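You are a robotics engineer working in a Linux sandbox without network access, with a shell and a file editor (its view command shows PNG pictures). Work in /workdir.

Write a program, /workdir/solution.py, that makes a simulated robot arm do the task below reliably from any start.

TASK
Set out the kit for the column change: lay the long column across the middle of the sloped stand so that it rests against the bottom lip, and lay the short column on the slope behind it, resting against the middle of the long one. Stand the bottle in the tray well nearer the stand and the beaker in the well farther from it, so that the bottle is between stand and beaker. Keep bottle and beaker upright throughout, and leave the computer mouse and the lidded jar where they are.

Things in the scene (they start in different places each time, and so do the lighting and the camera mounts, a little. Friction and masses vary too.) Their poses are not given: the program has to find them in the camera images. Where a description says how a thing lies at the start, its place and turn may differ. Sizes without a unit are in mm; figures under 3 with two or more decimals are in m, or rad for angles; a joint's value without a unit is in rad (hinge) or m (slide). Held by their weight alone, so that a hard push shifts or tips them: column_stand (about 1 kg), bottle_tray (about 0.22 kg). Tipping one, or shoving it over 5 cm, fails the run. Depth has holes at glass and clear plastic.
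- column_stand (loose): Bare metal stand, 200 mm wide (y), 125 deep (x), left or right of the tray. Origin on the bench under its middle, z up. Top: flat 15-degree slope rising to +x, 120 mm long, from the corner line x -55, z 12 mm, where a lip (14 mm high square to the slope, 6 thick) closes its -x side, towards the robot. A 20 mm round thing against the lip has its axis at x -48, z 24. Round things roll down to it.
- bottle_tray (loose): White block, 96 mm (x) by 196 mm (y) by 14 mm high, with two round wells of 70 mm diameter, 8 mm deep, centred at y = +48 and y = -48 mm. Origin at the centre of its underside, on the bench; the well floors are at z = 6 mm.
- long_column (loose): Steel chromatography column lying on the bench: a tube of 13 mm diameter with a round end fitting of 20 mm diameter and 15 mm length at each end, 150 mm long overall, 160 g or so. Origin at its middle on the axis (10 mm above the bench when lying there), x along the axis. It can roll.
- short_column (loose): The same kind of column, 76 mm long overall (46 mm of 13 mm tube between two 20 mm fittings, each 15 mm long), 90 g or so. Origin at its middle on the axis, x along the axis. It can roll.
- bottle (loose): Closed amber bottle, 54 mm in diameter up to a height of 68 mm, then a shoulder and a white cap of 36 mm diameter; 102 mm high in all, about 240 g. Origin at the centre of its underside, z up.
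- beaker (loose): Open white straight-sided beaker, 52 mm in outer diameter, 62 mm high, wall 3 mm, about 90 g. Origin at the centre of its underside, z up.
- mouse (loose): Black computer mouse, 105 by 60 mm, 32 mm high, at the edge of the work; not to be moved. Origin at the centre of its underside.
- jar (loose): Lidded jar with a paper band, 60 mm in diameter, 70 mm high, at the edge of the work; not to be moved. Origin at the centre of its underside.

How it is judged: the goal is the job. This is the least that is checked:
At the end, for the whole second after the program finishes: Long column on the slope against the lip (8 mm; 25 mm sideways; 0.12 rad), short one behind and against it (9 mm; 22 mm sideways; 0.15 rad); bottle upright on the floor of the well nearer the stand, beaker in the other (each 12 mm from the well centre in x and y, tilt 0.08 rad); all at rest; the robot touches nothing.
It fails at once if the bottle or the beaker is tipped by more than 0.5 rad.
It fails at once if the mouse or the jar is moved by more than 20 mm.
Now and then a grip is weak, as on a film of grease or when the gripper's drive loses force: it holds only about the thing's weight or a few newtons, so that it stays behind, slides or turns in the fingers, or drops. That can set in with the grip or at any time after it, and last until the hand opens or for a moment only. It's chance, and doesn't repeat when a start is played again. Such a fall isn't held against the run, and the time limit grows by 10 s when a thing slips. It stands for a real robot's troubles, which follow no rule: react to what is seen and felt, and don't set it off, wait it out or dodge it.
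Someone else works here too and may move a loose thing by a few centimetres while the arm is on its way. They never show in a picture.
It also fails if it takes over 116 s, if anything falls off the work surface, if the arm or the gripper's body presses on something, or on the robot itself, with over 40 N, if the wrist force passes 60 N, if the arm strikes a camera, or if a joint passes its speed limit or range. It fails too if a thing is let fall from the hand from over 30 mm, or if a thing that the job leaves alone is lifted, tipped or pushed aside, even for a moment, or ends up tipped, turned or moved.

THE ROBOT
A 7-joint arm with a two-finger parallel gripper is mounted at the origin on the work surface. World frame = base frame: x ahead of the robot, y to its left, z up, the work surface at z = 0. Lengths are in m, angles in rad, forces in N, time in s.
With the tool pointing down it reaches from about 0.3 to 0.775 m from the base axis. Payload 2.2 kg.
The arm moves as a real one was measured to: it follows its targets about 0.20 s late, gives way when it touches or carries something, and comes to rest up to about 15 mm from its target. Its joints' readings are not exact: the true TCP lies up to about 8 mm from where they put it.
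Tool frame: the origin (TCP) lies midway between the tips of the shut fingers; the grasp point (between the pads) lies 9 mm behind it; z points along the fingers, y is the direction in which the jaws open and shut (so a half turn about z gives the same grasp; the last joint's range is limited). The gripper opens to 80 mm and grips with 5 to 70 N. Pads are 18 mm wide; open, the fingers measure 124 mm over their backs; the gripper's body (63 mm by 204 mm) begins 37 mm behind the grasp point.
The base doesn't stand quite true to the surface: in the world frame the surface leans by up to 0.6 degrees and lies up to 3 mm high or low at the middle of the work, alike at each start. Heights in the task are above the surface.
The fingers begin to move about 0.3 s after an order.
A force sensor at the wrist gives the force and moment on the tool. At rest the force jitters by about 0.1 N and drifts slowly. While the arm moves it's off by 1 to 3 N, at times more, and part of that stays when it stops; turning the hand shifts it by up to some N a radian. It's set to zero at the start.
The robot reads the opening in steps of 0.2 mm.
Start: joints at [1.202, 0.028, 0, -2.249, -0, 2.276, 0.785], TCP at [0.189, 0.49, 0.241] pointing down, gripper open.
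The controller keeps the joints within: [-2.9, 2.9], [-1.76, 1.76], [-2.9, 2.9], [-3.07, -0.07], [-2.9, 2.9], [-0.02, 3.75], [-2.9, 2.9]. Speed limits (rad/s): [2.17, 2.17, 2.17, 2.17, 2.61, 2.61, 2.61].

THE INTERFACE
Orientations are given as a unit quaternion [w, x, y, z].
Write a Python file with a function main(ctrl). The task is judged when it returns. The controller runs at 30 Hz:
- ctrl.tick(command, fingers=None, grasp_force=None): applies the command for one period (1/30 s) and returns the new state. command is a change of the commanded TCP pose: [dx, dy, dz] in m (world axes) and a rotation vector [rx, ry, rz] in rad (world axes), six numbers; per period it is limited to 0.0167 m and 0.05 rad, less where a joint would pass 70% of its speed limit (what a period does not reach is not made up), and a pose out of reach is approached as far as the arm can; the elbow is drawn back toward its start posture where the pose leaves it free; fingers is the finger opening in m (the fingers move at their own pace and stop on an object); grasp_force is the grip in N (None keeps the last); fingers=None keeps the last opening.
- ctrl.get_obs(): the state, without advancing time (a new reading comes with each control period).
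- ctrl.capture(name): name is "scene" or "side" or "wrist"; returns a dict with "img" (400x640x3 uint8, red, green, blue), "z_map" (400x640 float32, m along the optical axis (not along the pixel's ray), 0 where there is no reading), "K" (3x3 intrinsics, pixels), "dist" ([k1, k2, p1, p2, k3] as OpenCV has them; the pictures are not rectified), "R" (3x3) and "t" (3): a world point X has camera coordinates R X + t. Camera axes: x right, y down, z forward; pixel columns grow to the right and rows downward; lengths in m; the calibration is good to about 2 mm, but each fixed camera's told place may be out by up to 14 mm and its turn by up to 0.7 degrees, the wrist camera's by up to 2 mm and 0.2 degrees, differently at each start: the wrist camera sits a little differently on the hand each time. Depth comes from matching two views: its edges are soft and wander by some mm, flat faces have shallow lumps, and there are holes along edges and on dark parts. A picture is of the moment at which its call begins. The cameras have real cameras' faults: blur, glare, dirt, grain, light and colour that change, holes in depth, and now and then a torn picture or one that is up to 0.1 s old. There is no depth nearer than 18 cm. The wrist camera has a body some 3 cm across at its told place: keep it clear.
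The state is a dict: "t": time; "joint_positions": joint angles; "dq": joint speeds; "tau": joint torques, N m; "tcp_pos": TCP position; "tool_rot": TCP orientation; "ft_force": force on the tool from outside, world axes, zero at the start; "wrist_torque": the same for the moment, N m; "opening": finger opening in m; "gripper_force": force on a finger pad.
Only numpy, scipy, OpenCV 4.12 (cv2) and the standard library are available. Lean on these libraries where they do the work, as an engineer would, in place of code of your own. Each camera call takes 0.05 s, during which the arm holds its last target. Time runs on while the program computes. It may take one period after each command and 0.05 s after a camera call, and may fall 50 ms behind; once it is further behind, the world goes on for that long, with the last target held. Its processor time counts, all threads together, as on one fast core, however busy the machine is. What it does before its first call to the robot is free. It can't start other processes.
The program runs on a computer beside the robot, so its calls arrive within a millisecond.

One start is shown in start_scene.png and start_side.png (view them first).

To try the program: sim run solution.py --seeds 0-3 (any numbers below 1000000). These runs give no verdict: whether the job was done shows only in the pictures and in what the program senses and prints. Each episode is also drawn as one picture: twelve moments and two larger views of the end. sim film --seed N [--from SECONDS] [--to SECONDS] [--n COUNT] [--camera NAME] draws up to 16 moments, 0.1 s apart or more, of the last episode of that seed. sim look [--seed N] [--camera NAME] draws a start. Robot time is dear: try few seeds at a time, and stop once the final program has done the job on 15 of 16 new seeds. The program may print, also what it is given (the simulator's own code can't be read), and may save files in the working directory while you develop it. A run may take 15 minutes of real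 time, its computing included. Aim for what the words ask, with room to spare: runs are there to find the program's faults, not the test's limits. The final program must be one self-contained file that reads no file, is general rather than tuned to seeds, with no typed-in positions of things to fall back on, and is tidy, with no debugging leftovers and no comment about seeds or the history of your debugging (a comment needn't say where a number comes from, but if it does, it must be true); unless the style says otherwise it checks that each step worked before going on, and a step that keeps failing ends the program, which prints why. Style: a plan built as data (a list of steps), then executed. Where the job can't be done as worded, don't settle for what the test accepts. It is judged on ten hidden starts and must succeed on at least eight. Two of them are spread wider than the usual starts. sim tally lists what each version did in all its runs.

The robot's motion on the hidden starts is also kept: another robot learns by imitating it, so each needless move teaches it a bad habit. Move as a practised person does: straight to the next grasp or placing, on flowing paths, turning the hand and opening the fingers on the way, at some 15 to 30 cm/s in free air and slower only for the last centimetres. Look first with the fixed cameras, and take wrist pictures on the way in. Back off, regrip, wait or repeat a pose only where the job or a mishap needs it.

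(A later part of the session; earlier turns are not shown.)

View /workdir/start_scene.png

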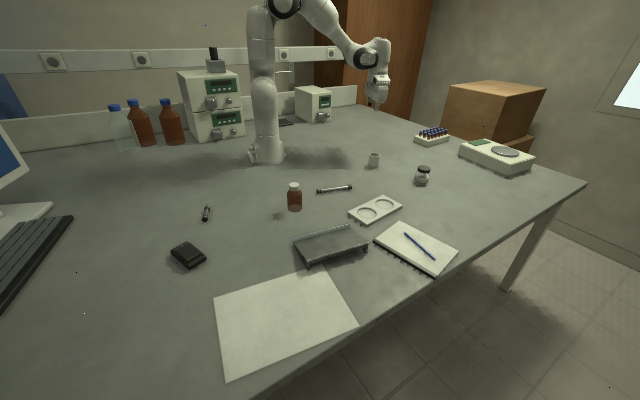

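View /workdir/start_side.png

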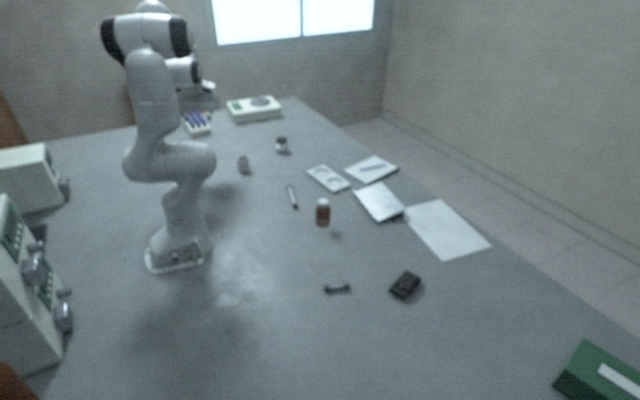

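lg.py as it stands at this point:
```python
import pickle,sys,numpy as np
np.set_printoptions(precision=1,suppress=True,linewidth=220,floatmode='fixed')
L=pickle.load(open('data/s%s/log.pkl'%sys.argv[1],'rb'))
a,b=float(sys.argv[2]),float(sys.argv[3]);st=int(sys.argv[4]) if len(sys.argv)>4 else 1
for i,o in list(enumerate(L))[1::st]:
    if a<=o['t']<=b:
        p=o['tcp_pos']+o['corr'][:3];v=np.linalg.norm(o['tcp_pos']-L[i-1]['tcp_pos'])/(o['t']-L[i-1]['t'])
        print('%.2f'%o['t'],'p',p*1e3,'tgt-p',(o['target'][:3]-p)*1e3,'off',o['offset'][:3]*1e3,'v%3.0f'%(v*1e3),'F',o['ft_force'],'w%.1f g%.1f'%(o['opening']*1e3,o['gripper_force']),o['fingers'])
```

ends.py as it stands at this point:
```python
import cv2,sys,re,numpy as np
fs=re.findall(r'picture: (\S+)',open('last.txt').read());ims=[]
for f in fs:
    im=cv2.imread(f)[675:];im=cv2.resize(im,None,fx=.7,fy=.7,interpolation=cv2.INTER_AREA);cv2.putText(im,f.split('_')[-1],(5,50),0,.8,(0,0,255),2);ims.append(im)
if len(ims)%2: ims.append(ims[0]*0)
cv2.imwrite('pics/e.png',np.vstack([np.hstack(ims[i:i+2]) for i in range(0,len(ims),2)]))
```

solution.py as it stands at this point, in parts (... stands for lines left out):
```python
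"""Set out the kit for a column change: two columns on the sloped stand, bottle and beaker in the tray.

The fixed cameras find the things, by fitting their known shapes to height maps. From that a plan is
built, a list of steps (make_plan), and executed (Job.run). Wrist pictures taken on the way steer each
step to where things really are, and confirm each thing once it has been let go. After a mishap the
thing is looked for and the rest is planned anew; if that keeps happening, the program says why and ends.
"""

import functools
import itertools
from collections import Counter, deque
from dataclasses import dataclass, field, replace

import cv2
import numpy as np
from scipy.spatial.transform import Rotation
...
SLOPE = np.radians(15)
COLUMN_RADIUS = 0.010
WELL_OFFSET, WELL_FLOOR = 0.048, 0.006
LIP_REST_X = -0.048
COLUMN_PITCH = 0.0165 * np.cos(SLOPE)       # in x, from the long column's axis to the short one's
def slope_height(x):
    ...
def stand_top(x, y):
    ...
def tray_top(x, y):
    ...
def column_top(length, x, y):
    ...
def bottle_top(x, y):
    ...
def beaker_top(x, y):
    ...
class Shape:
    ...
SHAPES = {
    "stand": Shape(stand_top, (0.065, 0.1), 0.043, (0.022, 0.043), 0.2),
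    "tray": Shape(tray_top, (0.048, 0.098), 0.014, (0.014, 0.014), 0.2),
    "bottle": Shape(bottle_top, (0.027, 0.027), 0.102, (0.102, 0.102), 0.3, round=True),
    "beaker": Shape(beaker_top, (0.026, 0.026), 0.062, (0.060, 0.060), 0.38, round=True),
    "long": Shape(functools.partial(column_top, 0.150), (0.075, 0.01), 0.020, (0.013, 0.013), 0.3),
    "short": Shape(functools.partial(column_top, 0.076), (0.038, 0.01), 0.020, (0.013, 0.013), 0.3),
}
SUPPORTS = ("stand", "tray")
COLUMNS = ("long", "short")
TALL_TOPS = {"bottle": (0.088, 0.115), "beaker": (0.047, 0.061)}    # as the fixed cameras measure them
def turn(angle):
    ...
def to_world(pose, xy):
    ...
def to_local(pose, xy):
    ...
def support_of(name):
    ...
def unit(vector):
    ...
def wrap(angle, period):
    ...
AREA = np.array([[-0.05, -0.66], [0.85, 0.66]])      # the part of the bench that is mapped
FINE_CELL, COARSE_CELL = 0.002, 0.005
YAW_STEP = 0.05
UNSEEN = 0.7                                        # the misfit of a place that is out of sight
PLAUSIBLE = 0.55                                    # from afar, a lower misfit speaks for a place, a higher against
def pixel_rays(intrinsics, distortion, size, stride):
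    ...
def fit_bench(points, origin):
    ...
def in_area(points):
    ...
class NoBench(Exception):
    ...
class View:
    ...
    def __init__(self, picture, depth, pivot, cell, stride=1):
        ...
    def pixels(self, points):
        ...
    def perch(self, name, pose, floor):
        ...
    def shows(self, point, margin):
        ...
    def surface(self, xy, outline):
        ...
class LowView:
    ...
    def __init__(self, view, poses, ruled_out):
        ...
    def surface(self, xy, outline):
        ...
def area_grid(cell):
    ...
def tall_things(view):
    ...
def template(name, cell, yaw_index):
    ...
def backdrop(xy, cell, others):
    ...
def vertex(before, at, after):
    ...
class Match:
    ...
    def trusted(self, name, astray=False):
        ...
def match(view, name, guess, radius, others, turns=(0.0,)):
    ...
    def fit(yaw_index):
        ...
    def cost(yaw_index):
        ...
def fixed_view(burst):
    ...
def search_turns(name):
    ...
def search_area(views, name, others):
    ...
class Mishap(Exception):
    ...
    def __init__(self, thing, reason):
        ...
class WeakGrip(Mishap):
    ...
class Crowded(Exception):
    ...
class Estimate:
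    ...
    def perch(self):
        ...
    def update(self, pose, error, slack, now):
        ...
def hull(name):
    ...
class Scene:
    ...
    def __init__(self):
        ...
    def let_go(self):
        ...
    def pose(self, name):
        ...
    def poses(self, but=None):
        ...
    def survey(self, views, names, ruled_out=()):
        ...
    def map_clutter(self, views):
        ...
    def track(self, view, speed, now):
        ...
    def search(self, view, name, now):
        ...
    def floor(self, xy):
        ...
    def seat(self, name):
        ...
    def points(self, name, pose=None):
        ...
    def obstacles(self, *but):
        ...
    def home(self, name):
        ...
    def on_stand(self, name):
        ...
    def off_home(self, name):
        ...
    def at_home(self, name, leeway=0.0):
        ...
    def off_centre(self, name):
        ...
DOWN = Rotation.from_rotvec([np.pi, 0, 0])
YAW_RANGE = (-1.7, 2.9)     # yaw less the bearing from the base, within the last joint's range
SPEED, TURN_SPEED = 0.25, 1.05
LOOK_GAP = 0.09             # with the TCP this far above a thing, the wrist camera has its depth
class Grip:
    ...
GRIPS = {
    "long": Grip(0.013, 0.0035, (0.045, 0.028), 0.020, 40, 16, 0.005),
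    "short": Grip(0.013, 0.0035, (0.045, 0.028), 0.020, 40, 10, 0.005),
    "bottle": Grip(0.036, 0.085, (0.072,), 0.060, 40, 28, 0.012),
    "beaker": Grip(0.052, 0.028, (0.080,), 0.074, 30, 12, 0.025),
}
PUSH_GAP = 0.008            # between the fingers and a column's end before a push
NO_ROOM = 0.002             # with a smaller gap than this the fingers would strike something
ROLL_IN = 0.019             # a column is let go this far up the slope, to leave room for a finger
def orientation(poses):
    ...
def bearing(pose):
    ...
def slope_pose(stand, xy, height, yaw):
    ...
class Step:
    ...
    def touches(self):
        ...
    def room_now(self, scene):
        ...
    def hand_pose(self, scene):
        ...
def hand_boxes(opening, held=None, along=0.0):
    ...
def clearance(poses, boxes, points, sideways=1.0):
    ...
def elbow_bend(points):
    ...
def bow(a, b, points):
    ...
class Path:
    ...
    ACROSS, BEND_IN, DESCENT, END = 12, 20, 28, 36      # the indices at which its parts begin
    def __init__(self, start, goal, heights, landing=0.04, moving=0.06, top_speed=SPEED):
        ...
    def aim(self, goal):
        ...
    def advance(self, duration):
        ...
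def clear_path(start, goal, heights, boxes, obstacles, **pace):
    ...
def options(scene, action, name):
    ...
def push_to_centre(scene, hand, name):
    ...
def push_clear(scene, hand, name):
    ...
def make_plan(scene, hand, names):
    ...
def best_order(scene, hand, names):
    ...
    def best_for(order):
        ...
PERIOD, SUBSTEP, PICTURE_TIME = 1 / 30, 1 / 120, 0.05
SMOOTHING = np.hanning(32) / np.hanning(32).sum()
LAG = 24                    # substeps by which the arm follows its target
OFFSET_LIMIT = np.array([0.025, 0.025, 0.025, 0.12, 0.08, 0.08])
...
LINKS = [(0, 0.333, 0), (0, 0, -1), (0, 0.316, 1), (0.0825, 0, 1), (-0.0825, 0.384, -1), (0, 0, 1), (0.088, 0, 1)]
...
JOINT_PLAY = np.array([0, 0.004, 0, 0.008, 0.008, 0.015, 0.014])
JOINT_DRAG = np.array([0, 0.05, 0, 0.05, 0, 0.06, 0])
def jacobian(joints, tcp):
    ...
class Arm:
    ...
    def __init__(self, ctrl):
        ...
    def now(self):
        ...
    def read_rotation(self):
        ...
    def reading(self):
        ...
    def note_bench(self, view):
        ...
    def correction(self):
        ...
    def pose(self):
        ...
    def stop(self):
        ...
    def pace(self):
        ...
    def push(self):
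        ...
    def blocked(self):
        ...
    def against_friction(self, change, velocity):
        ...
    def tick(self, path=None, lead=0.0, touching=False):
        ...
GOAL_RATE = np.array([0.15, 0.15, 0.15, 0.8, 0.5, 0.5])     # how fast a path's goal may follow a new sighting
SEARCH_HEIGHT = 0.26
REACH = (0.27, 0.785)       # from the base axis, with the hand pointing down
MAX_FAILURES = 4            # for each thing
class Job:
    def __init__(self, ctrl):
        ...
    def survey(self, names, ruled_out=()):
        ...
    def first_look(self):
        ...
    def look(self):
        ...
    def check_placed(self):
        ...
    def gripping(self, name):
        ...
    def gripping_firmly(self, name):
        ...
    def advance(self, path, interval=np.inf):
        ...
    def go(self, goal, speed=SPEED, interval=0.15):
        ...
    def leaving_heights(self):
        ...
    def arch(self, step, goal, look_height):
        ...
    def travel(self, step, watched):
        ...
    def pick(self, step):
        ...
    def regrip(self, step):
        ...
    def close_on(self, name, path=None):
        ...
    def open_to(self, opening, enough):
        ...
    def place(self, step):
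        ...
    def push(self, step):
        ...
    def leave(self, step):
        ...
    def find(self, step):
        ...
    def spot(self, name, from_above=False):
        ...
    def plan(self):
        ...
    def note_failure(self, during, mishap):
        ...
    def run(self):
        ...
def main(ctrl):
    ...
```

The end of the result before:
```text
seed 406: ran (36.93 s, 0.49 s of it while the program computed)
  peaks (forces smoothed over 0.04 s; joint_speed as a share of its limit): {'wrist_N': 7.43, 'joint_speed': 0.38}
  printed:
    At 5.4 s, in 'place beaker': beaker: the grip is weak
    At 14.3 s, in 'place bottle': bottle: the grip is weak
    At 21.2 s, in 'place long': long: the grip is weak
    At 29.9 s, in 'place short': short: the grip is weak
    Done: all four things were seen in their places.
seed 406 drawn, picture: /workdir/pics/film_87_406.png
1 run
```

```bash
cd /workdir && python3 lg.py 406 5.0 7.2 3; echo; python3 lg.py 406 29.5 31.4 3; python3 - <<'P'
import cv2,numpy as np
a=cv2.imread('pics/a.png');e=cv2.imread('pics/e.png')[:,:840]
w=max(a.shape[1],e.shape[1]);pad=lambda x:np.pad(x,((0,0),(0,w-x.shape[1]),(0,0)))
cv2.imwrite('pics/b.png',np.vstack([pad(a),pad(e)]))
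P
```

View /workdir/pics/b.png

```text
5.04 p [436.0  26.1  27.2] tgt-p [ 0.1 -0.2  0.8] off [-0.5  0.7 -1.2] v 11 F [-0.2 -0.8  0.3] w57.6 g0.0 0.0
5.14 p [435.6  25.9  26.6] tgt-p [ 0.5 -0.0  3.6] off [-0.4  0.7 -1.0] v  2 F [-1.5 -0.3  5.6] w51.5 g30.0 0.0
5.24 p [435.7  25.9  26.6] tgt-p [ 0.5 -0.0 12.1] off [-0.3  0.7 -0.7] v  1 F [-1.1  0.1  5.2] w51.5 g30.0 0.0
5.34 p [435.8  26.0  26.7] tgt-p [ 0.5 -0.6 27.4] off [-0.2  0.7 -0.4] v  3 F [-0.1 -0.6  1.3] w51.5 g30.0 0.0
5.44 p [435.1  26.7  27.0] tgt-p [ 1.4 -2.1 45.2] off [-0.1  0.6 -0.2] v 17 F [-0.4 -1.0 -1.0] w52.1 g5.0 0.0
5.54 p [434.3  28.2  30.7] tgt-p [ 1.2 -2.3 -4.1] off [ 0.0  0.4 -0.4] v 55 F [ 0.1 -0.3 -0.3] w52.1 g5.0 0.0
5.64 p [434.0  28.9  32.2] tgt-p [ 1.6 -3.1 -5.6] off [ 0.2  0.0 -1.4] v 22 F [ 0.2 -0.4 -0.2] w52.1 g5.0 0.0
5.74 p [432.2  28.3  28.9] tgt-p [ 3.3 -2.4 -2.3] off [ 0.6 -0.5 -2.3] v 39 F [ 0.6 -0.4 -0.4] w52.1 g5.0 0.0
5.84 p [433.2  26.6  26.4] tgt-p [ 2.4 -0.7  0.2] off [ 1.3 -0.8 -2.6] v 29 F [-3.1  1.0  8.2] w52.1 g5.0 0.0
5.94 p [435.0  25.7  26.8] tgt-p [ 0.5  0.2 -0.2] off [ 1.5 -0.8 -2.6] v 15 F [-0.6  0.2  2.0] w51.5 g30.0 0.074
6.04 p [435.8  25.2  26.9] tgt-p [-0.2  0.7 -0.3] off [ 1.5 -0.8 -2.6] v  6 F [-0.7  0.2  0.8] w51.5 g30.0 0.074
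6.14 p [436.0  25.1  26.9] tgt-p [-0.5  0.7 -0.3] off [ 1.5 -0.8 -2.6] v  2 F [-0.2  0.3  0.7] w51.5 g30.0 0.074
6.24 p [436.3  25.1  26.9] tgt-p [-0.7  0.8 -0.3] off [ 1.5 -0.8 -2.6] v  3 F [ 0.3 -0.3  0.4] w57.6 g0.0 0.074
6.34 p [436.4  24.8  26.7] tgt-p [-0.8  1.1 -0.1] off [ 1.5 -0.8 -2.6] v  4 F [-0.1  0.1  0.1] w67.1 g0.0 0.074
6.44 p [436.4  24.5  26.5] tgt-p [-0.8  1.4  0.1] off [ 1.5 -0.8 -2.6] v  3 F [-0.2  0.1  0.2] w73.1 g0.0 0.0
6.54 p [436.4  24.2  26.4] tgt-p [-0.9  1.6  0.2] off [ 1.3 -0.5 -2.5] v  2 F [-0.3 -0.0  0.2] w73.9 g0.0 0.0
6.64 p [436.3  24.3  26.2] tgt-p [-0.7  1.6  0.4] off [ 1.1 -0.1 -2.5] v  5 F [-0.4 -0.2  0.3] w74.1 g0.0 0.0
6.74 p [435.6  25.0  25.5] tgt-p [-0.1  0.8  1.1] off [ 0.9  0.2 -2.4] v 16 F [-0.2 -0.6  0.3] w72.9 g0.0 0.0
6.84 p [434.8  26.0  24.8] tgt-p [ 0.8 -0.1  1.8] off [ 1.0  0.3 -2.0] v 13 F [-0.1 -0.6 -0.5] w64.7 g0.0 0.0
6.94 p [434.5  26.6  24.7] tgt-p [ 1.0 -0.7  1.9] off [ 1.2  0.2 -1.6] v  4 F [-0.3 -0.3 -0.2] w55.0 g0.0 0.0
7.04 p [434.7  26.7  24.7] tgt-p [ 0.8 -0.8  6.6] off [ 1.4  0.0 -1.2] v  1 F [-0.7 -0.0 -0.4] w51.3 g30.0 0.0
7.14 p [435.0  26.6  24.8] tgt-p [ 0.5 -0.7 16.3] off [ 1.6 -0.1 -0.8] v  5 F [-0.4  0.2 -1.2] w51.3 g30.0 0.0

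29.54 p [386.2 367.3   4.0] tgt-p [-1.0  0.6 -0.5] off [ 0.5  0.0 -2.5] v 12 F [-2.2 -2.7 -0.1] w12.7 g4.4 0.0
29.64 p [386.3 367.4   3.9] tgt-p [-1.0  0.5  4.3] off [ 0.3  0.2 -2.6] v  0 F [-2.7 -3.3  2.0] w12.1 g40.0 0.0
29.74 p [386.3 367.5   3.9] tgt-p [-1.1  0.5 14.0] off [ 0.1  0.3 -2.7] v  1 F [-2.8 -3.2  1.7] w12.1 g40.0 0.0
29.84 p [386.3 367.4   3.9] tgt-p [-0.5 -0.2 30.8] off [-0.1  0.4 -2.8] v  1 F [-3.0 -3.4  2.6] w12.1 g40.0 0.0
29.94 p [385.7 366.9   4.3] tgt-p [ 0.5  0.5 -0.4] off [-0.3  0.5 -2.8] v 15 F [-2.9 -3.3 -2.0] w12.7 g5.0 0.0
30.04 p [385.2 366.2   4.4] tgt-p [ 1.1  1.1 -0.5] off [-0.1  0.6 -3.0] v 16 F [-2.5 -2.4 -0.1] w12.7 g5.0 0.0
30.14 p [384.9 365.6   3.5] tgt-p [1.4 1.7 0.4] off [ 0.1  0.9 -3.0] v  1 F [-3.5 -3.2  6.6] w12.7 g5.0 0.0
30.24 p [385.1 366.0   3.6] tgt-p [1.2 1.4 0.3] off [ 0.4  1.3 -2.9] v  7 F [-4.0 -3.9  5.7] w12.7 g5.0 0.0
30.34 p [385.5 367.0   3.8] tgt-p [0.7 0.3 0.1] off [ 0.6  1.5 -2.9] v 12 F [-3.1 -3.2  0.6] w12.1 g40.0 0.02
30.44 p [385.9 367.9   3.8] tgt-p [ 0.4 -0.5  0.1] off [ 0.6  1.5 -2.9] v  7 F [-3.2 -3.1  1.2] w12.1 g40.0 0.02
30.54 p [386.1 368.1   3.8] tgt-p [ 0.2 -0.8  0.1] off [ 0.6  1.5 -2.9] v  2 F [-3.7 -2.9  1.6] w12.1 g40.0 0.02
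30.64 p [386.2 368.2   3.8] tgt-p [ 0.1 -0.9  0.1] off [ 0.6  1.5 -2.9] v  2 F [-3.5 -2.5  0.3] w15.4 g0.0 0.02
30.74 p [386.1 368.2   3.3] tgt-p [ 0.1 -0.9  0.6] off [ 0.6  1.5 -2.9] v  5 F [-2.8 -2.9 -0.0] w19.4 g0.0 0.0
30.84 p [386.0 368.1   2.8] tgt-p [ 0.2 -0.8  1.1] off [ 0.6  1.3 -2.7] v  5 F [-2.9 -3.1  0.5] w20.0 g0.0 0.0
30.94 p [385.9 368.1   2.6] tgt-p [ 0.4 -0.7  1.3] off [ 0.7  1.1 -2.5] v  1 F [-3.1 -2.9  0.6] w20.0 g0.0 0.0
31.04 p [386.0 368.0   2.6] tgt-p [ 0.3 -0.6  1.4] off [ 0.8  0.9 -2.2] v  2 F [-3.3 -3.7  0.3] w18.8 g0.0 0.0
31.14 p [386.2 367.7   2.5] tgt-p [ 0.1 -0.4  1.4] off [ 0.8  0.8 -1.9] v  4 F [-3.2 -2.8  0.7] w12.1 g40.0 0.0
31.24 p [386.3 367.6   2.5] tgt-p [-0.0 -0.3  8.8] off [ 0.8  0.7 -1.6] v  1 F [-3.4 -2.6  0.9] w12.1 g40.0 0.0
31.34 p [386.4 367.5   2.5] tgt-p [ 0.1 -0.4 21.4] off [ 0.8  0.7 -1.3] v  1 F [-3.3 -2.5  2.1] w12.1 g40.0 0.0
```

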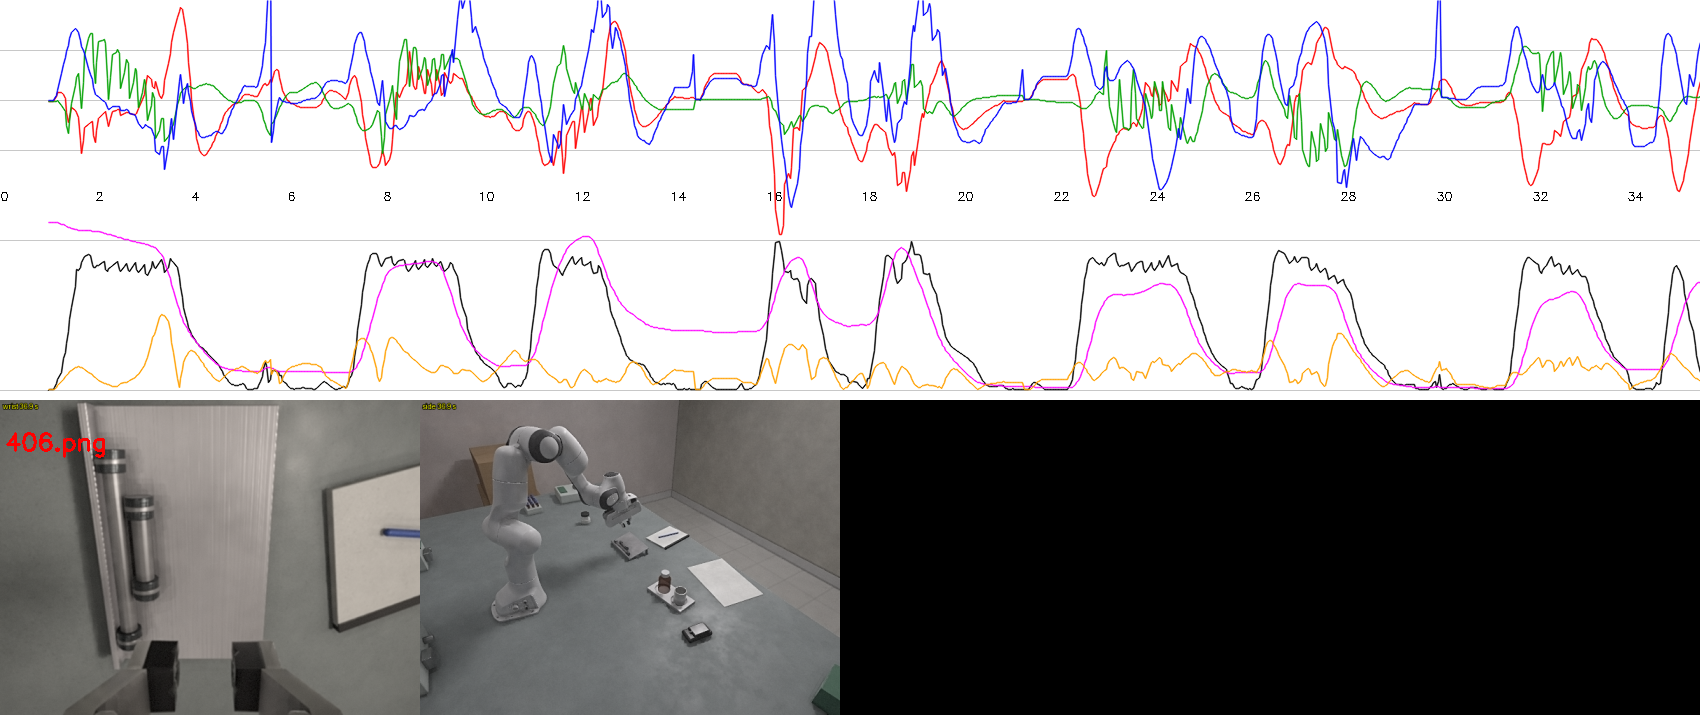

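```bash
cd /workdir && python3 - <<'P'
s=open('/workdir/solution.py').read()
a='''step to where things really are, and confirm each thing once it has been let go. After a mishap the
thing is looked for and the rest is planned anew; if that keeps happening, the program says why and ends.
'''
b='''step to where things really are, and confirm each thing once it has been let go. A grip that feels too
weak to lift is taken afresh; after any other mishap the thing is looked for and the rest is planned
anew. If a thing keeps failing, the program says why and ends.
'''
assert a in s
open('/workdir/solution.py','w').write(s.replace(a,b))
P
awk 'length>120{print FNR": "length}' solution.py; sed -n '/^class Job/,$p' solution.py
```

```bash
cd /workdir && md5sum solution.py && sim run solution.py --seeds 500-503 > last.txt; grep -v drawn last.txt; python3 ends.py
```

View /workdir/pics/e.png

```text
class Job:
    def __init__(self, ctrl):
        self.ctrl, self.arm, self.scene = ctrl, Arm(ctrl), Scene()
        self.pictured_at = -np.inf
        self.pushes, self.failures = Counter(), Counter()
        self.placed = set()         # things that have been put down at home
        self.unchecked = None       # the thing last let go, until it has been seen at home
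        self.gripped_at = None      # the hand's pose when it last shut on a thing

    # ---- looking and checking

    def survey(self, names, ruled_out=()):
        """Look for things with the fixed cameras."""
        bursts = zip(*[[self.ctrl.capture(camera) for camera in ("scene", "side")] for _ in range(5)])
        try:
            views = [fixed_view(burst) for burst in bursts]
        except NoBench:
            raise Mishap(names[0], "the fixed cameras do not show the bench") from None
        self.scene.survey(views, names, ruled_out)
        return views

    def first_look(self):
        """Find all the things, and the bench under the hand, before moving."""
        while True:
            try:
                self.scene.map_clutter(self.survey(list(SHAPES)))
                break
            except Mishap as mishap:
                self.note_failure("first look", mishap)
        self.look()
        self.arm.stop()

    def look(self):
        """Take a wrist picture and learn from it."""
        arm = self.arm
        arm.state = self.ctrl.get_obs()
        self.pictured_at = arm.now
        picture = self.ctrl.capture("wrist")
        try:
            view = View(picture, cv2.medianBlur(picture["z_map"], 3), arm.state["tcp_pos"], FINE_CELL, 2)
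        except NoBench:
            return None
        arm.note_bench(view)
        self.scene.track(view, arm.speed + 0.05 * abs(arm.state["dq"][6]), arm.now)
        return view

    def check_placed(self):
        """Confirm the thing just let go; of those confirmed before, notice any that has been moved."""
        for name in self.placed:
            sightings = self.scene.things[name].sightings
            there = self.scene.at_home(name, leeway=0 if name == self.unchecked else 0.008)
            if sightings >= 2 and not there:
                raise Mishap(name, "is not where it belongs")
            if name == self.unchecked and sightings and there:
                self.unchecked = None

    def gripping(self, name):
        return abs(self.arm.state["opening"] - GRIPS[name].width) < 0.004

    def gripping_firmly(self, name):
        return self.gripping(name) and self.arm.state["gripper_force"] > GRIPS[name].least_force

    # ---- moving

    def advance(self, path, interval=np.inf):
        """One period along a path, with a wrist picture if the last is older than the interval."""
        arm, held = self.arm, self.scene.held
        due = arm.now - self.pictured_at > interval and arm.pose()[2] > 0.085
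        arm.tick(path, PICTURE_TIME / 2 * due)
        if held and not self.gripping(held):
            raise Mishap(held, "slipped out of the fingers")
        if due:
            self.look()
            self.check_placed()

    def go(self, goal, speed=SPEED, interval=0.15):
        """Move straight to a pose."""
        arm = self.arm
        start = arm.target
        path = Path(start, goal, (start[2], start[2], goal[2], goal[2]), landing=0.1,
                    moving=max(arm.pace(), 0.06), top_speed=speed)
        if np.allclose(start, goal, atol=0.002):
            return
        while path.progress < Path.END:
            self.advance(path, interval)
        arrived = arm.now
        while arm.now < arrived + 0.35:
            self.advance(path, interval)

    def leaving_heights(self):
        """Up to where the empty hand rises straight, and how high it then goes to see what it left."""
        z = self.arm.target[2]
        if not self.unchecked:
            return z, z
        top = self.scene.points(self.unchecked)[:, 2].max()
        return max(z, top + 0.015), max(z, top + LOOK_GAP + 0.03)

    def arch(self, step, goal, look_height):
        """The path from here to a step's pose."""
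        arm, scene = self.arm, self.scene
        start = arm.target
        if scene.held:
            rest = scene.floor(start[:2]) + GRIPS[step.thing].height
            drop = goal[2] + 0.04
            top_in = max(look_height + 0.012, drop + 0.015)
            lift, top_out = max(start[2], rest + 0.015), max(start[2], rest + 0.055, top_in - 0.02)
            boxes = hand_boxes(GRIPS[step.thing].width, step.thing, scene.held_along)
        else:
            lift, top_out = self.leaving_heights()
            drop, top_in = look_height - 0.02, look_height + 0.045
            if np.hypot(*(goal - start)[:2]) < 0.08 and start[2] > look_height:
                top_in = min(top_in, top_out)
            boxes = hand_boxes(step.opening)
        return clear_path(start, goal, (lift, top_out, top_in, drop), boxes, scene.obstacles(step.thing),
                          moving=max(arm.pace(), 0.06))

    def travel(self, step, watched):
        """Follow an arch to a step's pose, steering by wrist pictures of the watched thing.

        In each period of the final descent it yields how far the hand is from that pose."""
        arm, scene = self.arm, self.scene
        if not REACH[0] < np.hypot(*step.hand_pose(scene)[:2]) < REACH[1] + 0.015:
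            raise Mishap(watched, "is out of reach")
        beyond = np.array([0, 0, -0.004 if scene.held else 0, 0, 0, 0])     # to be sure of touching down
        look_height = scene.points(watched)[:, 2].max() + LOOK_GAP
        path = self.arch(step, step.hand_pose(scene) + beyond, look_height)
        gate = max(np.flatnonzero(np.r_[1, path.poses[1:, 2]] > look_height)[-1], Path.BEND_IN + 3)
        waited = 0.0
        while True:
            unlifted = scene.held and np.linalg.norm((arm.pose() - self.gripped_at)[:3]) < 0.004
            if unlifted and not self.gripping_firmly(scene.held):
                raise WeakGrip(scene.held, "the grip is weak")
            goal = step.hand_pose(scene)
            shift = goal + beyond - path.goal
            path.aim(path.goal + np.clip(shift, -GOAL_RATE * PERIOD, GOAL_RATE * PERIOD))
            height = arm.pose()[2]
            if not scene.held and height > path.heights[0] - 0.01:
                arm.fingers = step.opening
            in_sight = height > look_height - 0.02 or path.progress < gate
            unseen = in_sight and arm.now - scene.things[watched].seen_at > 1.2
            path.limit = gate if unseen or np.hypot(*shift[:2]) > 0.006 else Path.END
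            waited += PERIOD * (path.progress >= path.limit)
            if unseen and waited > 0.7:
                raise Mishap(watched, "is not to be seen where it was")
            if waited > 2.5:
                raise Mishap(step.thing, "the hand does not get there")
            if self.unchecked and path.progress > Path.DESCENT:
                raise Mishap(self.unchecked, "was not seen after it was let go")
            keen = path.progress > Path.BEND_IN - 2 or self.unchecked
            self.advance(path, (0.13 if keen else 0.23) if in_sight else np.inf)
            if np.linalg.norm(arm.push()) > (15 if path.progress < Path.DESCENT else 30):
                raise Mishap(step.thing, "the hand met something on the way")
            just_seen = scene.things[watched].seen_at == arm.now
            if just_seen and step.room_now(scene) < min(step.room - 2 * NO_ROOM, 0.005):
                raise Crowded
            if path.progress > Path.DESCENT:
                yield arm.pose() - goal

    # ---- the steps

    def pick(self, step):
        arm, scene, name = self.arm, self.scene, step.thing
        for error in self.travel(step, name):
            if error[2] < 0.014 and np.hypot(*error[:2]) < 0.005:
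                break
            if arm.blocked() and error[2] > 0.005:
                raise Mishap(name, "the fingers met something")
        self.close_on(name, Path(arm.target, step.hand_pose(scene), (arm.target[2],) * 4))
        scene.held = name
        scene.held_along = step.along * np.cos(arm.target[3] - scene.pose(name)[2])

    def regrip(self, step):
        """Stay down with a weakly held thing, and grip it afresh."""
        release = GRIPS[step.thing].release
        self.arm.stop()
        self.go(self.gripped_at, speed=0.08, interval=np.inf)
        self.open_to(release, release - 0.002)
        self.close_on(step.thing)

    def close_on(self, name, path=None):
        """Shut the fingers on a thing, while the hand goes the last of a path."""
        arm, grip = self.arm, GRIPS[name]
        arm.fingers, arm.grasp_force = 0.0, grip.force
        deadline = arm.now + 1.5
        while arm.now < deadline and not self.gripping_firmly(name):
            arm.tick(path)
            if self.gripping(name):
                deadline = min(deadline, arm.now + 0.25)
        if not self.gripping(name):
            width = arm.state["opening"]
            self.open_to(grip.approach[0], min(width + 0.006, grip.approach[0] - 0.002))
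            raise Mishap(name, f"the fingers stopped at {width * 1000:.0f} mm")
        self.gripped_at = arm.pose()

    def open_to(self, opening, enough):
        """Open the fingers, and wait until they are open enough."""
        arm = self.arm
        arm.fingers, deadline = opening, arm.now + 1.0
        while arm.state["opening"] < enough and arm.now < deadline:
            arm.tick(touching=True)

    def place(self, step):
        arm, name = self.arm, step.thing
        for error in self.travel(step, support_of(name)):
            if error[2] < 0.0045 and np.hypot(*error[:2]) < 0.006:
                break
            if arm.blocked():
                if error[2] > GRIPS[name].slide + 0.018:
                    raise Mishap(name, "the way down is blocked")
                arm.stop()
                break
        self.open_to(step.opening, GRIPS[name].width + 0.001)
        self.scene.things[name] = Estimate(self.scene.home(name))
        self.scene.let_go()
        self.unchecked = name
        self.placed.add(name)

    def push(self, step):
        """Slide a column along its axis with the shut fingers."""
        arm, scene, name = self.arm, self.scene, step.thing
        self.pushes[name] += 1
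        if self.pushes[name] > MAX_FAILURES:
            raise Mishap(name, "does not go where it is pushed")
        for error in self.travel(step, name):
            if error[2] < 0.004:
                break
            if arm.blocked():
                raise Mishap(name, "the fingers met something")
        goal = step.hand_pose(scene)
        goal[:2] += step.way + PUSH_GAP * unit(step.way)
        self.go(goal, speed=0.08, interval=np.inf)
        scene.things[name] = Estimate(scene.pose(name) + (*step.way, 0))

    def leave(self, step):
        goal = self.arm.target.copy()
        goal[2] = self.leaving_heights()[1]
        self.go(goal)
        if self.unchecked:
            raise Mishap(self.unchecked, "was not seen after it was let go")

    def find(self, step):
        """After a mishap: get clear, and look for the thing from above, then with the fixed cameras."""
        arm, scene, name = self.arm, self.scene, step.thing
        if arm.target[2] < arm.pose()[2] - 0.003 or np.linalg.norm(arm.push()) > 8:
            arm.stop()
        if scene.held and not self.gripping(scene.held):
            scene.things[scene.held] = Estimate(arm.pose()[[0, 1, 3]])
            scene.let_go()
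        self.placed.discard(name)
        self.unchecked = None
        height = max(arm.target[2], SHAPES[name].height + LOOK_GAP + 0.06)
        self.go(np.r_[arm.target[:2], height, arm.target[3], 0, 0])
        if name == scene.held or self.spot(name) or self.spot(name, from_above=True):
            return
        self.survey([name], ruled_out=[scene.pose(name)[:2]])
        if not self.spot(name, from_above=True):
            raise Mishap(name, "is not to be found")

    def spot(self, name, from_above=False):
        """Search a wrist picture widely for a thing, from here or from high above where it should be."""
        arm, scene = self.arm, self.scene
        if from_above:
            self.go(np.r_[arm.target[:2], SEARCH_HEIGHT, arm.target[3:]])
            above = np.r_[scene.pose(name)[:2], arm.target[2:]]
            above[:2] *= np.clip(np.hypot(*above[:2]), REACH[0] + 0.05, REACH[1] - 0.05) / np.hypot(*above[:2])
            above[3] = np.clip(above[3], *(bearing(above) + np.array(YAW_RANGE)))
            self.go(above)
        misses, last, deadline = 0, np.inf, arm.now + 5
        while misses < 2 and arm.now < deadline:
            view = self.look()
            if scene.things[name].seen_at == arm.now or view and scene.search(view, name, arm.now):
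                if np.hypot(*(scene.pose(name)[:2] - last)) < 0.002:        # it has stopped rolling
                    return True
                last = scene.pose(name)[:2]
            else:
                misses += 1
            for _ in range(8):
                self.advance(None)
        return False

    # ---- planning and executing

    def plan(self):
        """The steps for whatever is not yet at home."""
        scene = self.scene
        self.placed |= {name for name in GRIPS
                        if name != scene.held and scene.things[name].sightings and scene.at_home(name)}
        return make_plan(scene, self.arm.target, [name for name in GRIPS if name not in self.placed])

    def note_failure(self, during, mishap):
        """Report a mishap, and end the job if the same thing keeps failing."""
        print(f"At {self.arm.now:.1f} s, in '{during}': {mishap}")
        self.failures[mishap.thing] += 1
        if self.failures[mishap.thing] > MAX_FAILURES:
            raise mishap

    def run(self):
        self.first_look()
        plan = []
        while plan := plan or self.plan():
            step = plan.pop(0)
            try:
                getattr(self, step.action)(step)
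            except Crowded:
                plan = []
            except Mishap as mishap:
                self.note_failure(f"{step.action} {step.thing}", mishap)
                if isinstance(mishap, WeakGrip):
                    plan = [Step("regrip", mishap.thing), step, *plan]
                else:
                    plan = [Step("find", mishap.thing)]


def main(ctrl):
    try:
        Job(ctrl).run()
    except Mishap as mishap:
        print(f"Giving up. {mishap}")
    else:
        print("Done: all four things were seen in their places.")
```

```text
e186b21485d3848ed92b70e283f6eaff  solution.py
seed 500: ran (31.03 s, 0.45 s of it while the program computed)
  peaks (forces smoothed over 0.04 s; joint_speed as a share of its limit): {'wrist_N': 7.44, 'joint_speed': 0.43}; upsets: ['long_column was moved 22 mm at 10.3 s']
  printed:
    Done: all four things were seen in their places.
seed 501: ran (31.22 s, 0.47 s of it while the program computed)
  peaks (forces smoothed over 0.04 s; joint_speed as a share of its limit): {'wrist_N': 7.65, 'joint_speed': 0.44}
  printed:
    Done: all four things were seen in their places.
seed 502: ran (33.27 s, 0.43 s of it while the program computed)
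  peaks (forces smoothed over 0.04 s; joint_speed as a share of its limit): {'wrist_N': 8.16, 'joint_speed': 0.41}; upsets: ['long_column was moved 20 mm at 1.9 s']
  printed:
    Done: all four things were seen in their places.
seed 503: ran (29.26 s, 0.46 s of it while the program computed)
  peaks (forces smoothed over 0.04 s; joint_speed as a share of its limit): {'wrist_N': 7.81, 'joint_speed': 0.43}
  printed:
    Done: all four things were seen in their places.
4 run
```

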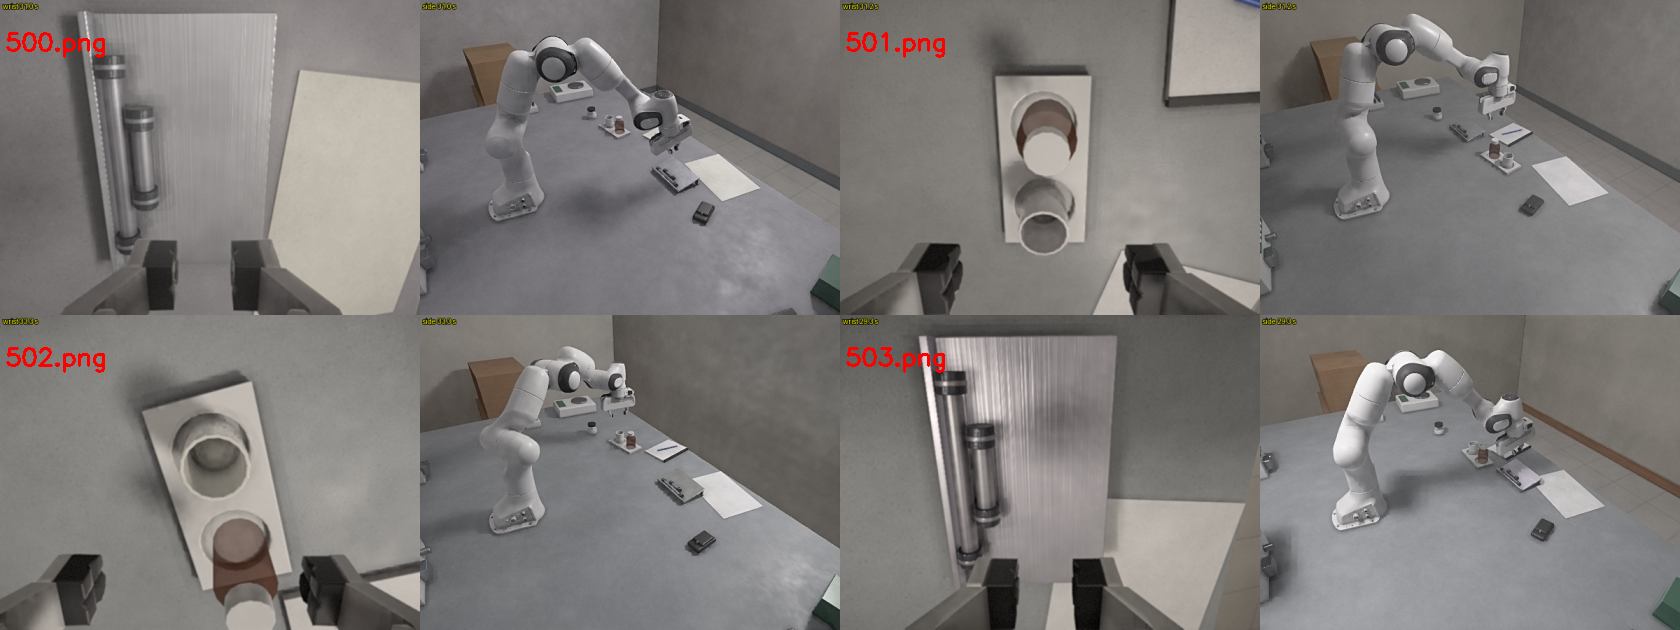

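```bash
cd /workdir && sim run solution.py --seeds 504-507 > last.txt; grep -v drawn last.txt; python3 ends.py
```

View /workdir/pics/e.png

```text
seed 504: ran (30.79 s, 0.49 s of it while the program computed)
  peaks (forces smoothed over 0.04 s; joint_speed as a share of its limit): {'wrist_N': 8.3, 'joint_speed': 0.42}
  printed:
    At 21.7 s, in 'pick short': long: is not where it belongs
    Done: all four things were seen in their places.
seed 505: ran (33.67 s, 0.43 s of it while the program computed)
  peaks (forces smoothed over 0.04 s; joint_speed as a share of its limit): {'wrist_N': 6.62, 'joint_speed': 0.44}
  printed:
    At 12.6 s, in 'place short': short: the grip is weak
    Done: all four things were seen in their places.
seed 506: ran (32.06 s, 0.46 s of it while the program computed)
  peaks (forces smoothed over 0.04 s; joint_speed as a share of its limit): {'wrist_N': 8.89, 'joint_speed': 0.45}; upsets: ['long_column was moved 34 mm at 9.8 s']
  printed:
    Done: all four things were seen in their places.
seed 507: ran (30.62 s, 0.44 s of it while the program computed)
  peaks (forces smoothed over 0.04 s; joint_speed as a share of its limit): {'wrist_N': 6.11, 'joint_speed': 0.55}
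  printed:
    Done: all four things were seen in their places.
4 run
```

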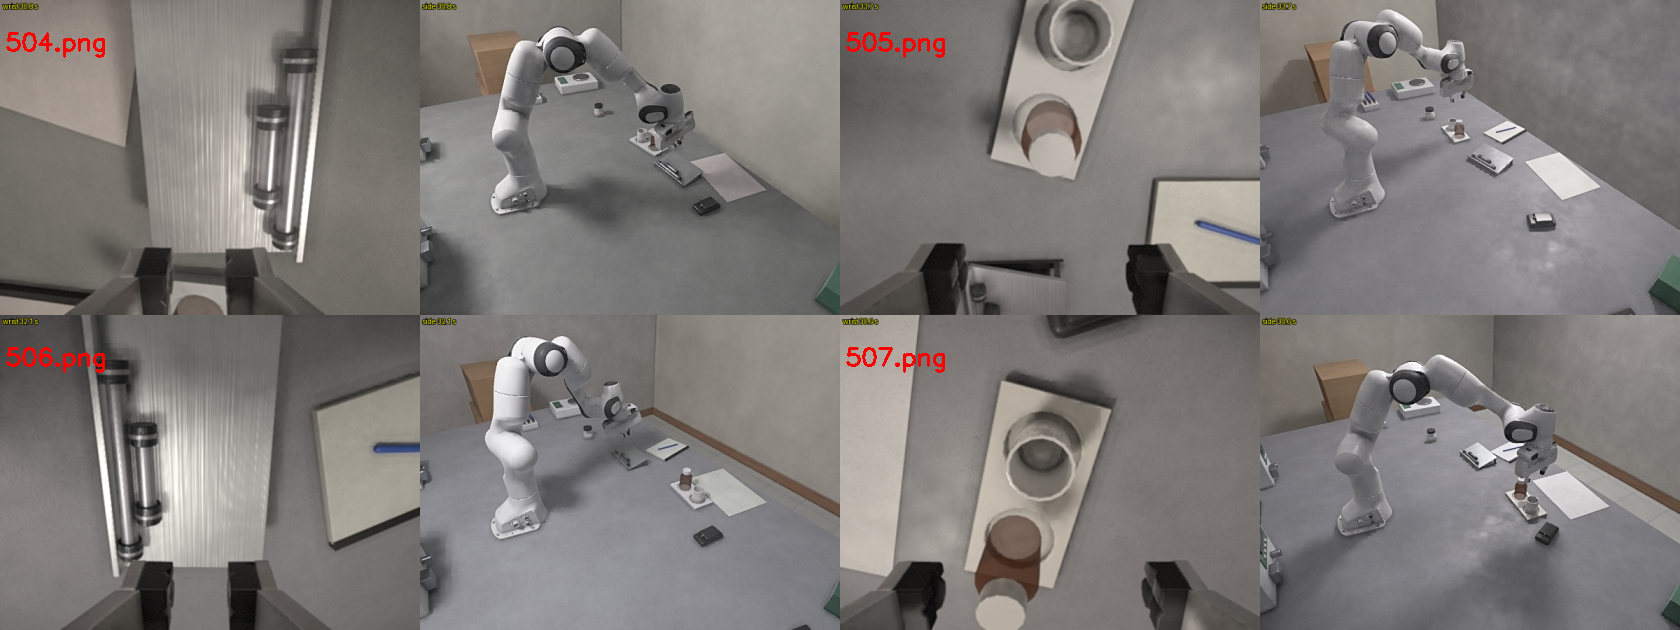

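```bash
cd /workdir && sim film --seed 504 --from 20.4 --to 23.7 --n 12 --camera wrist
```

```text
picture: /workdir/pics/part_3_504.png
```

View /workdir/pics/part_3_504.png

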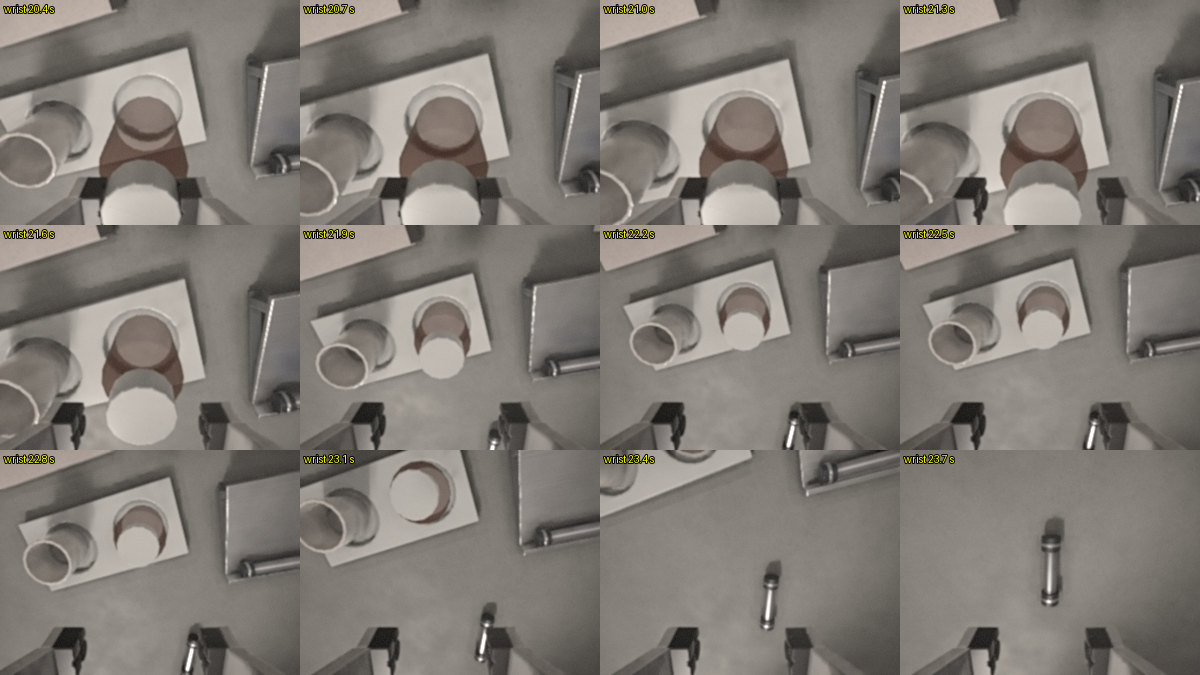

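```bash
cd /workdir && sim run solution.py --seeds 508-511 > last.txt; grep -v drawn last.txt; python3 ends.py
```

View /workdir/pics/e.png

```text
seed 508: ran (30.4 s, 0.47 s of it while the program computed)
  peaks (forces smoothed over 0.04 s; joint_speed as a share of its limit): {'wrist_N': 7.71, 'joint_speed': 0.46}; upsets: ['long_column was moved 34 mm at 8.8 s']
  printed:
    Done: all four things were seen in their places.
seed 509: ran (32.46 s, 0.46 s of it while the program computed)
  peaks (forces smoothed over 0.04 s; joint_speed as a share of its limit): {'wrist_N': 6.85, 'joint_speed': 0.45}
  printed:
    Done: all four things were seen in their places.
seed 510: ran (31.72 s, 0.47 s of it while the program computed)
  peaks (forces smoothed over 0.04 s; joint_speed as a share of its limit): {'wrist_N': 9.45, 'joint_speed': 0.43}
  printed:
    Done: all four things were seen in their places.
seed 511: ran (30.95 s, 0.45 s of it while the program computed)
  peaks (forces smoothed over 0.04 s; joint_speed as a share of its limit): {'wrist_N': 7.18, 'joint_speed': 0.44}
  printed:
    Done: all four things were seen in their places.
4 run
```

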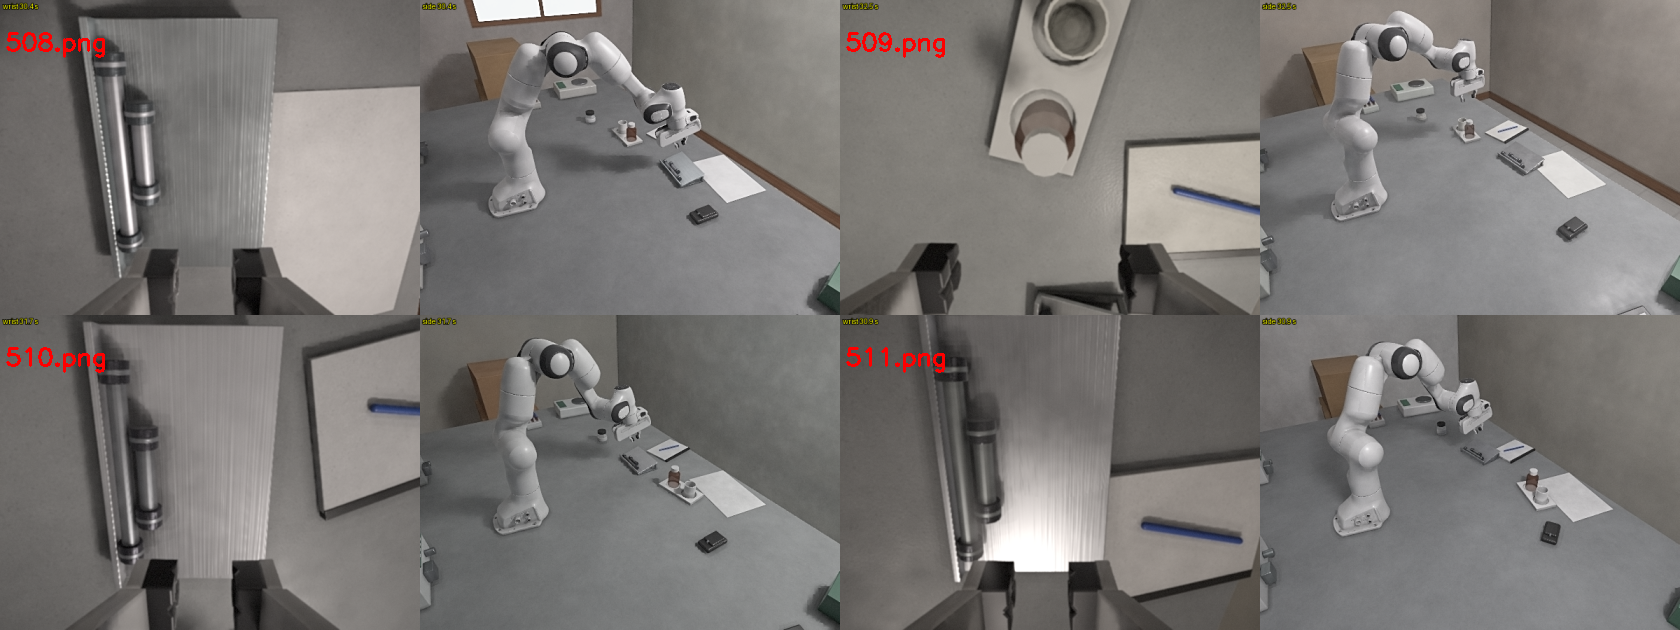

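```bash
cd /workdir && sim run solution.py --seeds 512-515 > last.txt; grep -v drawn last.txt; python3 ends.py; md5sum solution.py; sim tally | tail -9
```

View /workdir/pics/e.png

```text
seed 512: ran (31.08 s, 0.47 s of it while the program computed)
  peaks (forces smoothed over 0.04 s; joint_speed as a share of its limit): {'wrist_N': 9.4, 'joint_speed': 0.44}
  printed:
    Done: all four things were seen in their places.
seed 513: ran (32.31 s, 0.44 s of it while the program computed)
  peaks (forces smoothed over 0.04 s; joint_speed as a share of its limit): {'wrist_N': 8.28, 'joint_speed': 0.56}; upsets: ['long_column was moved 31 mm at 4.5 s']
  printed:
    Done: all four things were seen in their places.
seed 514: ran (29.58 s, 0.45 s of it while the program computed)
  peaks (forces smoothed over 0.04 s; joint_speed as a share of its limit): {'wrist_N': 8.33, 'joint_speed': 0.53}
  printed:
    Done: all four things were seen in their places.
seed 515: ran (29.83 s, 0.47 s of it while the program computed)
  peaks (forces smoothed over 0.04 s; joint_speed as a share of its limit): {'wrist_N': 9.2, 'joint_speed': 0.36}
  printed:
    Done: all four things were seen in their places.
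4 run
e186b21485d3848ed92b70e283f6eaff  solution.py
version 9, dev.py: 4 runs, on seeds 19-22; peak wrist force 24 N, highest fall 88 mm, largest shift of a thing to be left alone 0 mm
version 10, dev.py: 3 runs, on seeds 18-20; peak wrist force 23 N, highest fall 82 mm, largest shift of a thing to be left alone 0 mm
version 11, dev.py: 2 runs, on seeds 18-19; peak wrist force 9 N, highest fall 79 mm, largest shift of a thing to be left alone 0 mm
version 12, dev.py: 8 runs, on seeds 100-107; peak wrist force 10 N, highest fall 0 mm, largest shift of a thing to be left alone 0 mm
version 13, solution.py: 4 runs, on seeds 200-203; peak wrist force 9 N, highest fall 0 mm, largest shift of a thing to be left alone 0 mm
version 14, dev.py: 2 runs, on seeds 315,406; peak wrist force 9 N, highest fall 0 mm, largest shift of a thing to be left alone 0 mm
version 15, solution.py: 8 runs, on seeds 400-407; peak wrist force 9 N, highest fall 0 mm, largest shift of a thing to be left alone 0 mm
version 16, dev.py: 1 runs, on seeds 406; peak wrist force 7 N, highest fall 0 mm, largest shift of a thing to be left alone 0 mm
version 17, solution.py as it stands: 16 runs, on seeds 500-515; peak wrist force 9 N, highest fall 0 mm, largest shift of a thing to be left alone 0 mm
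```

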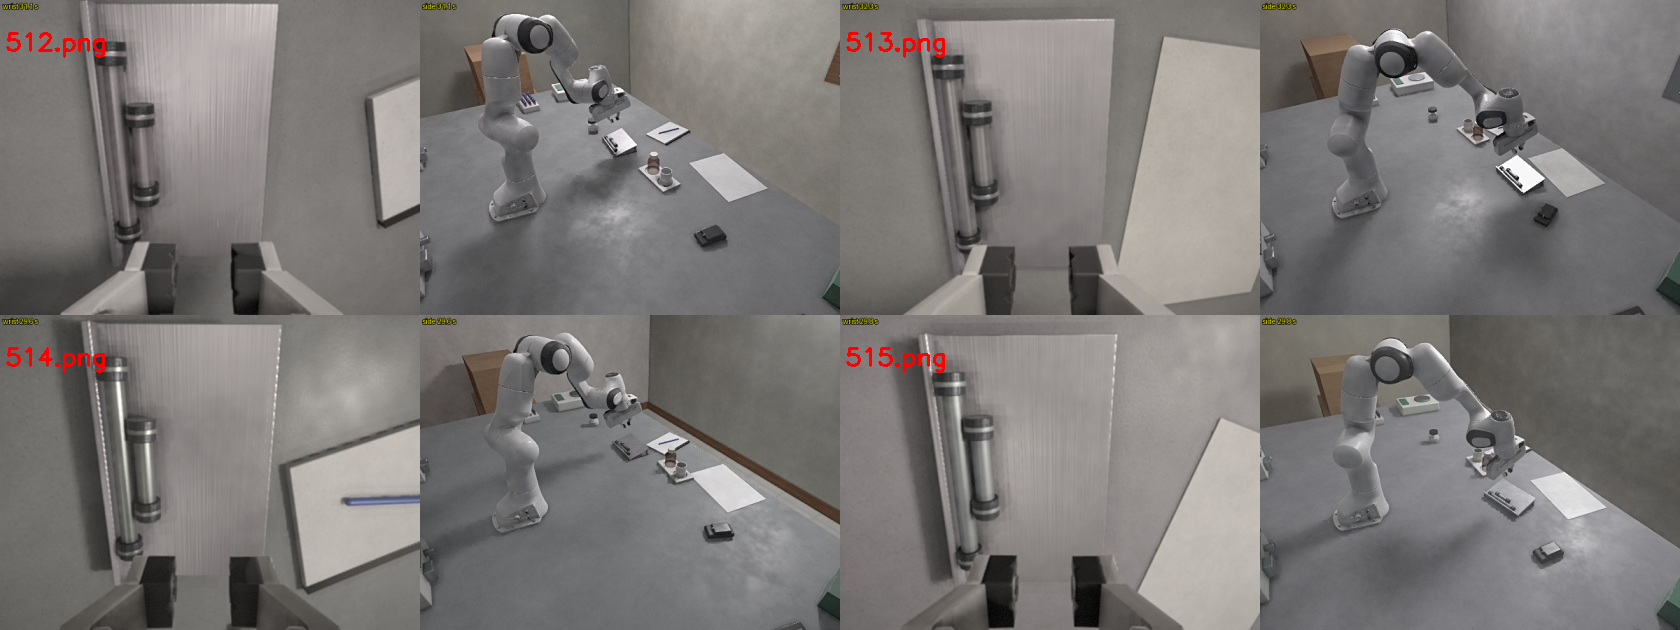

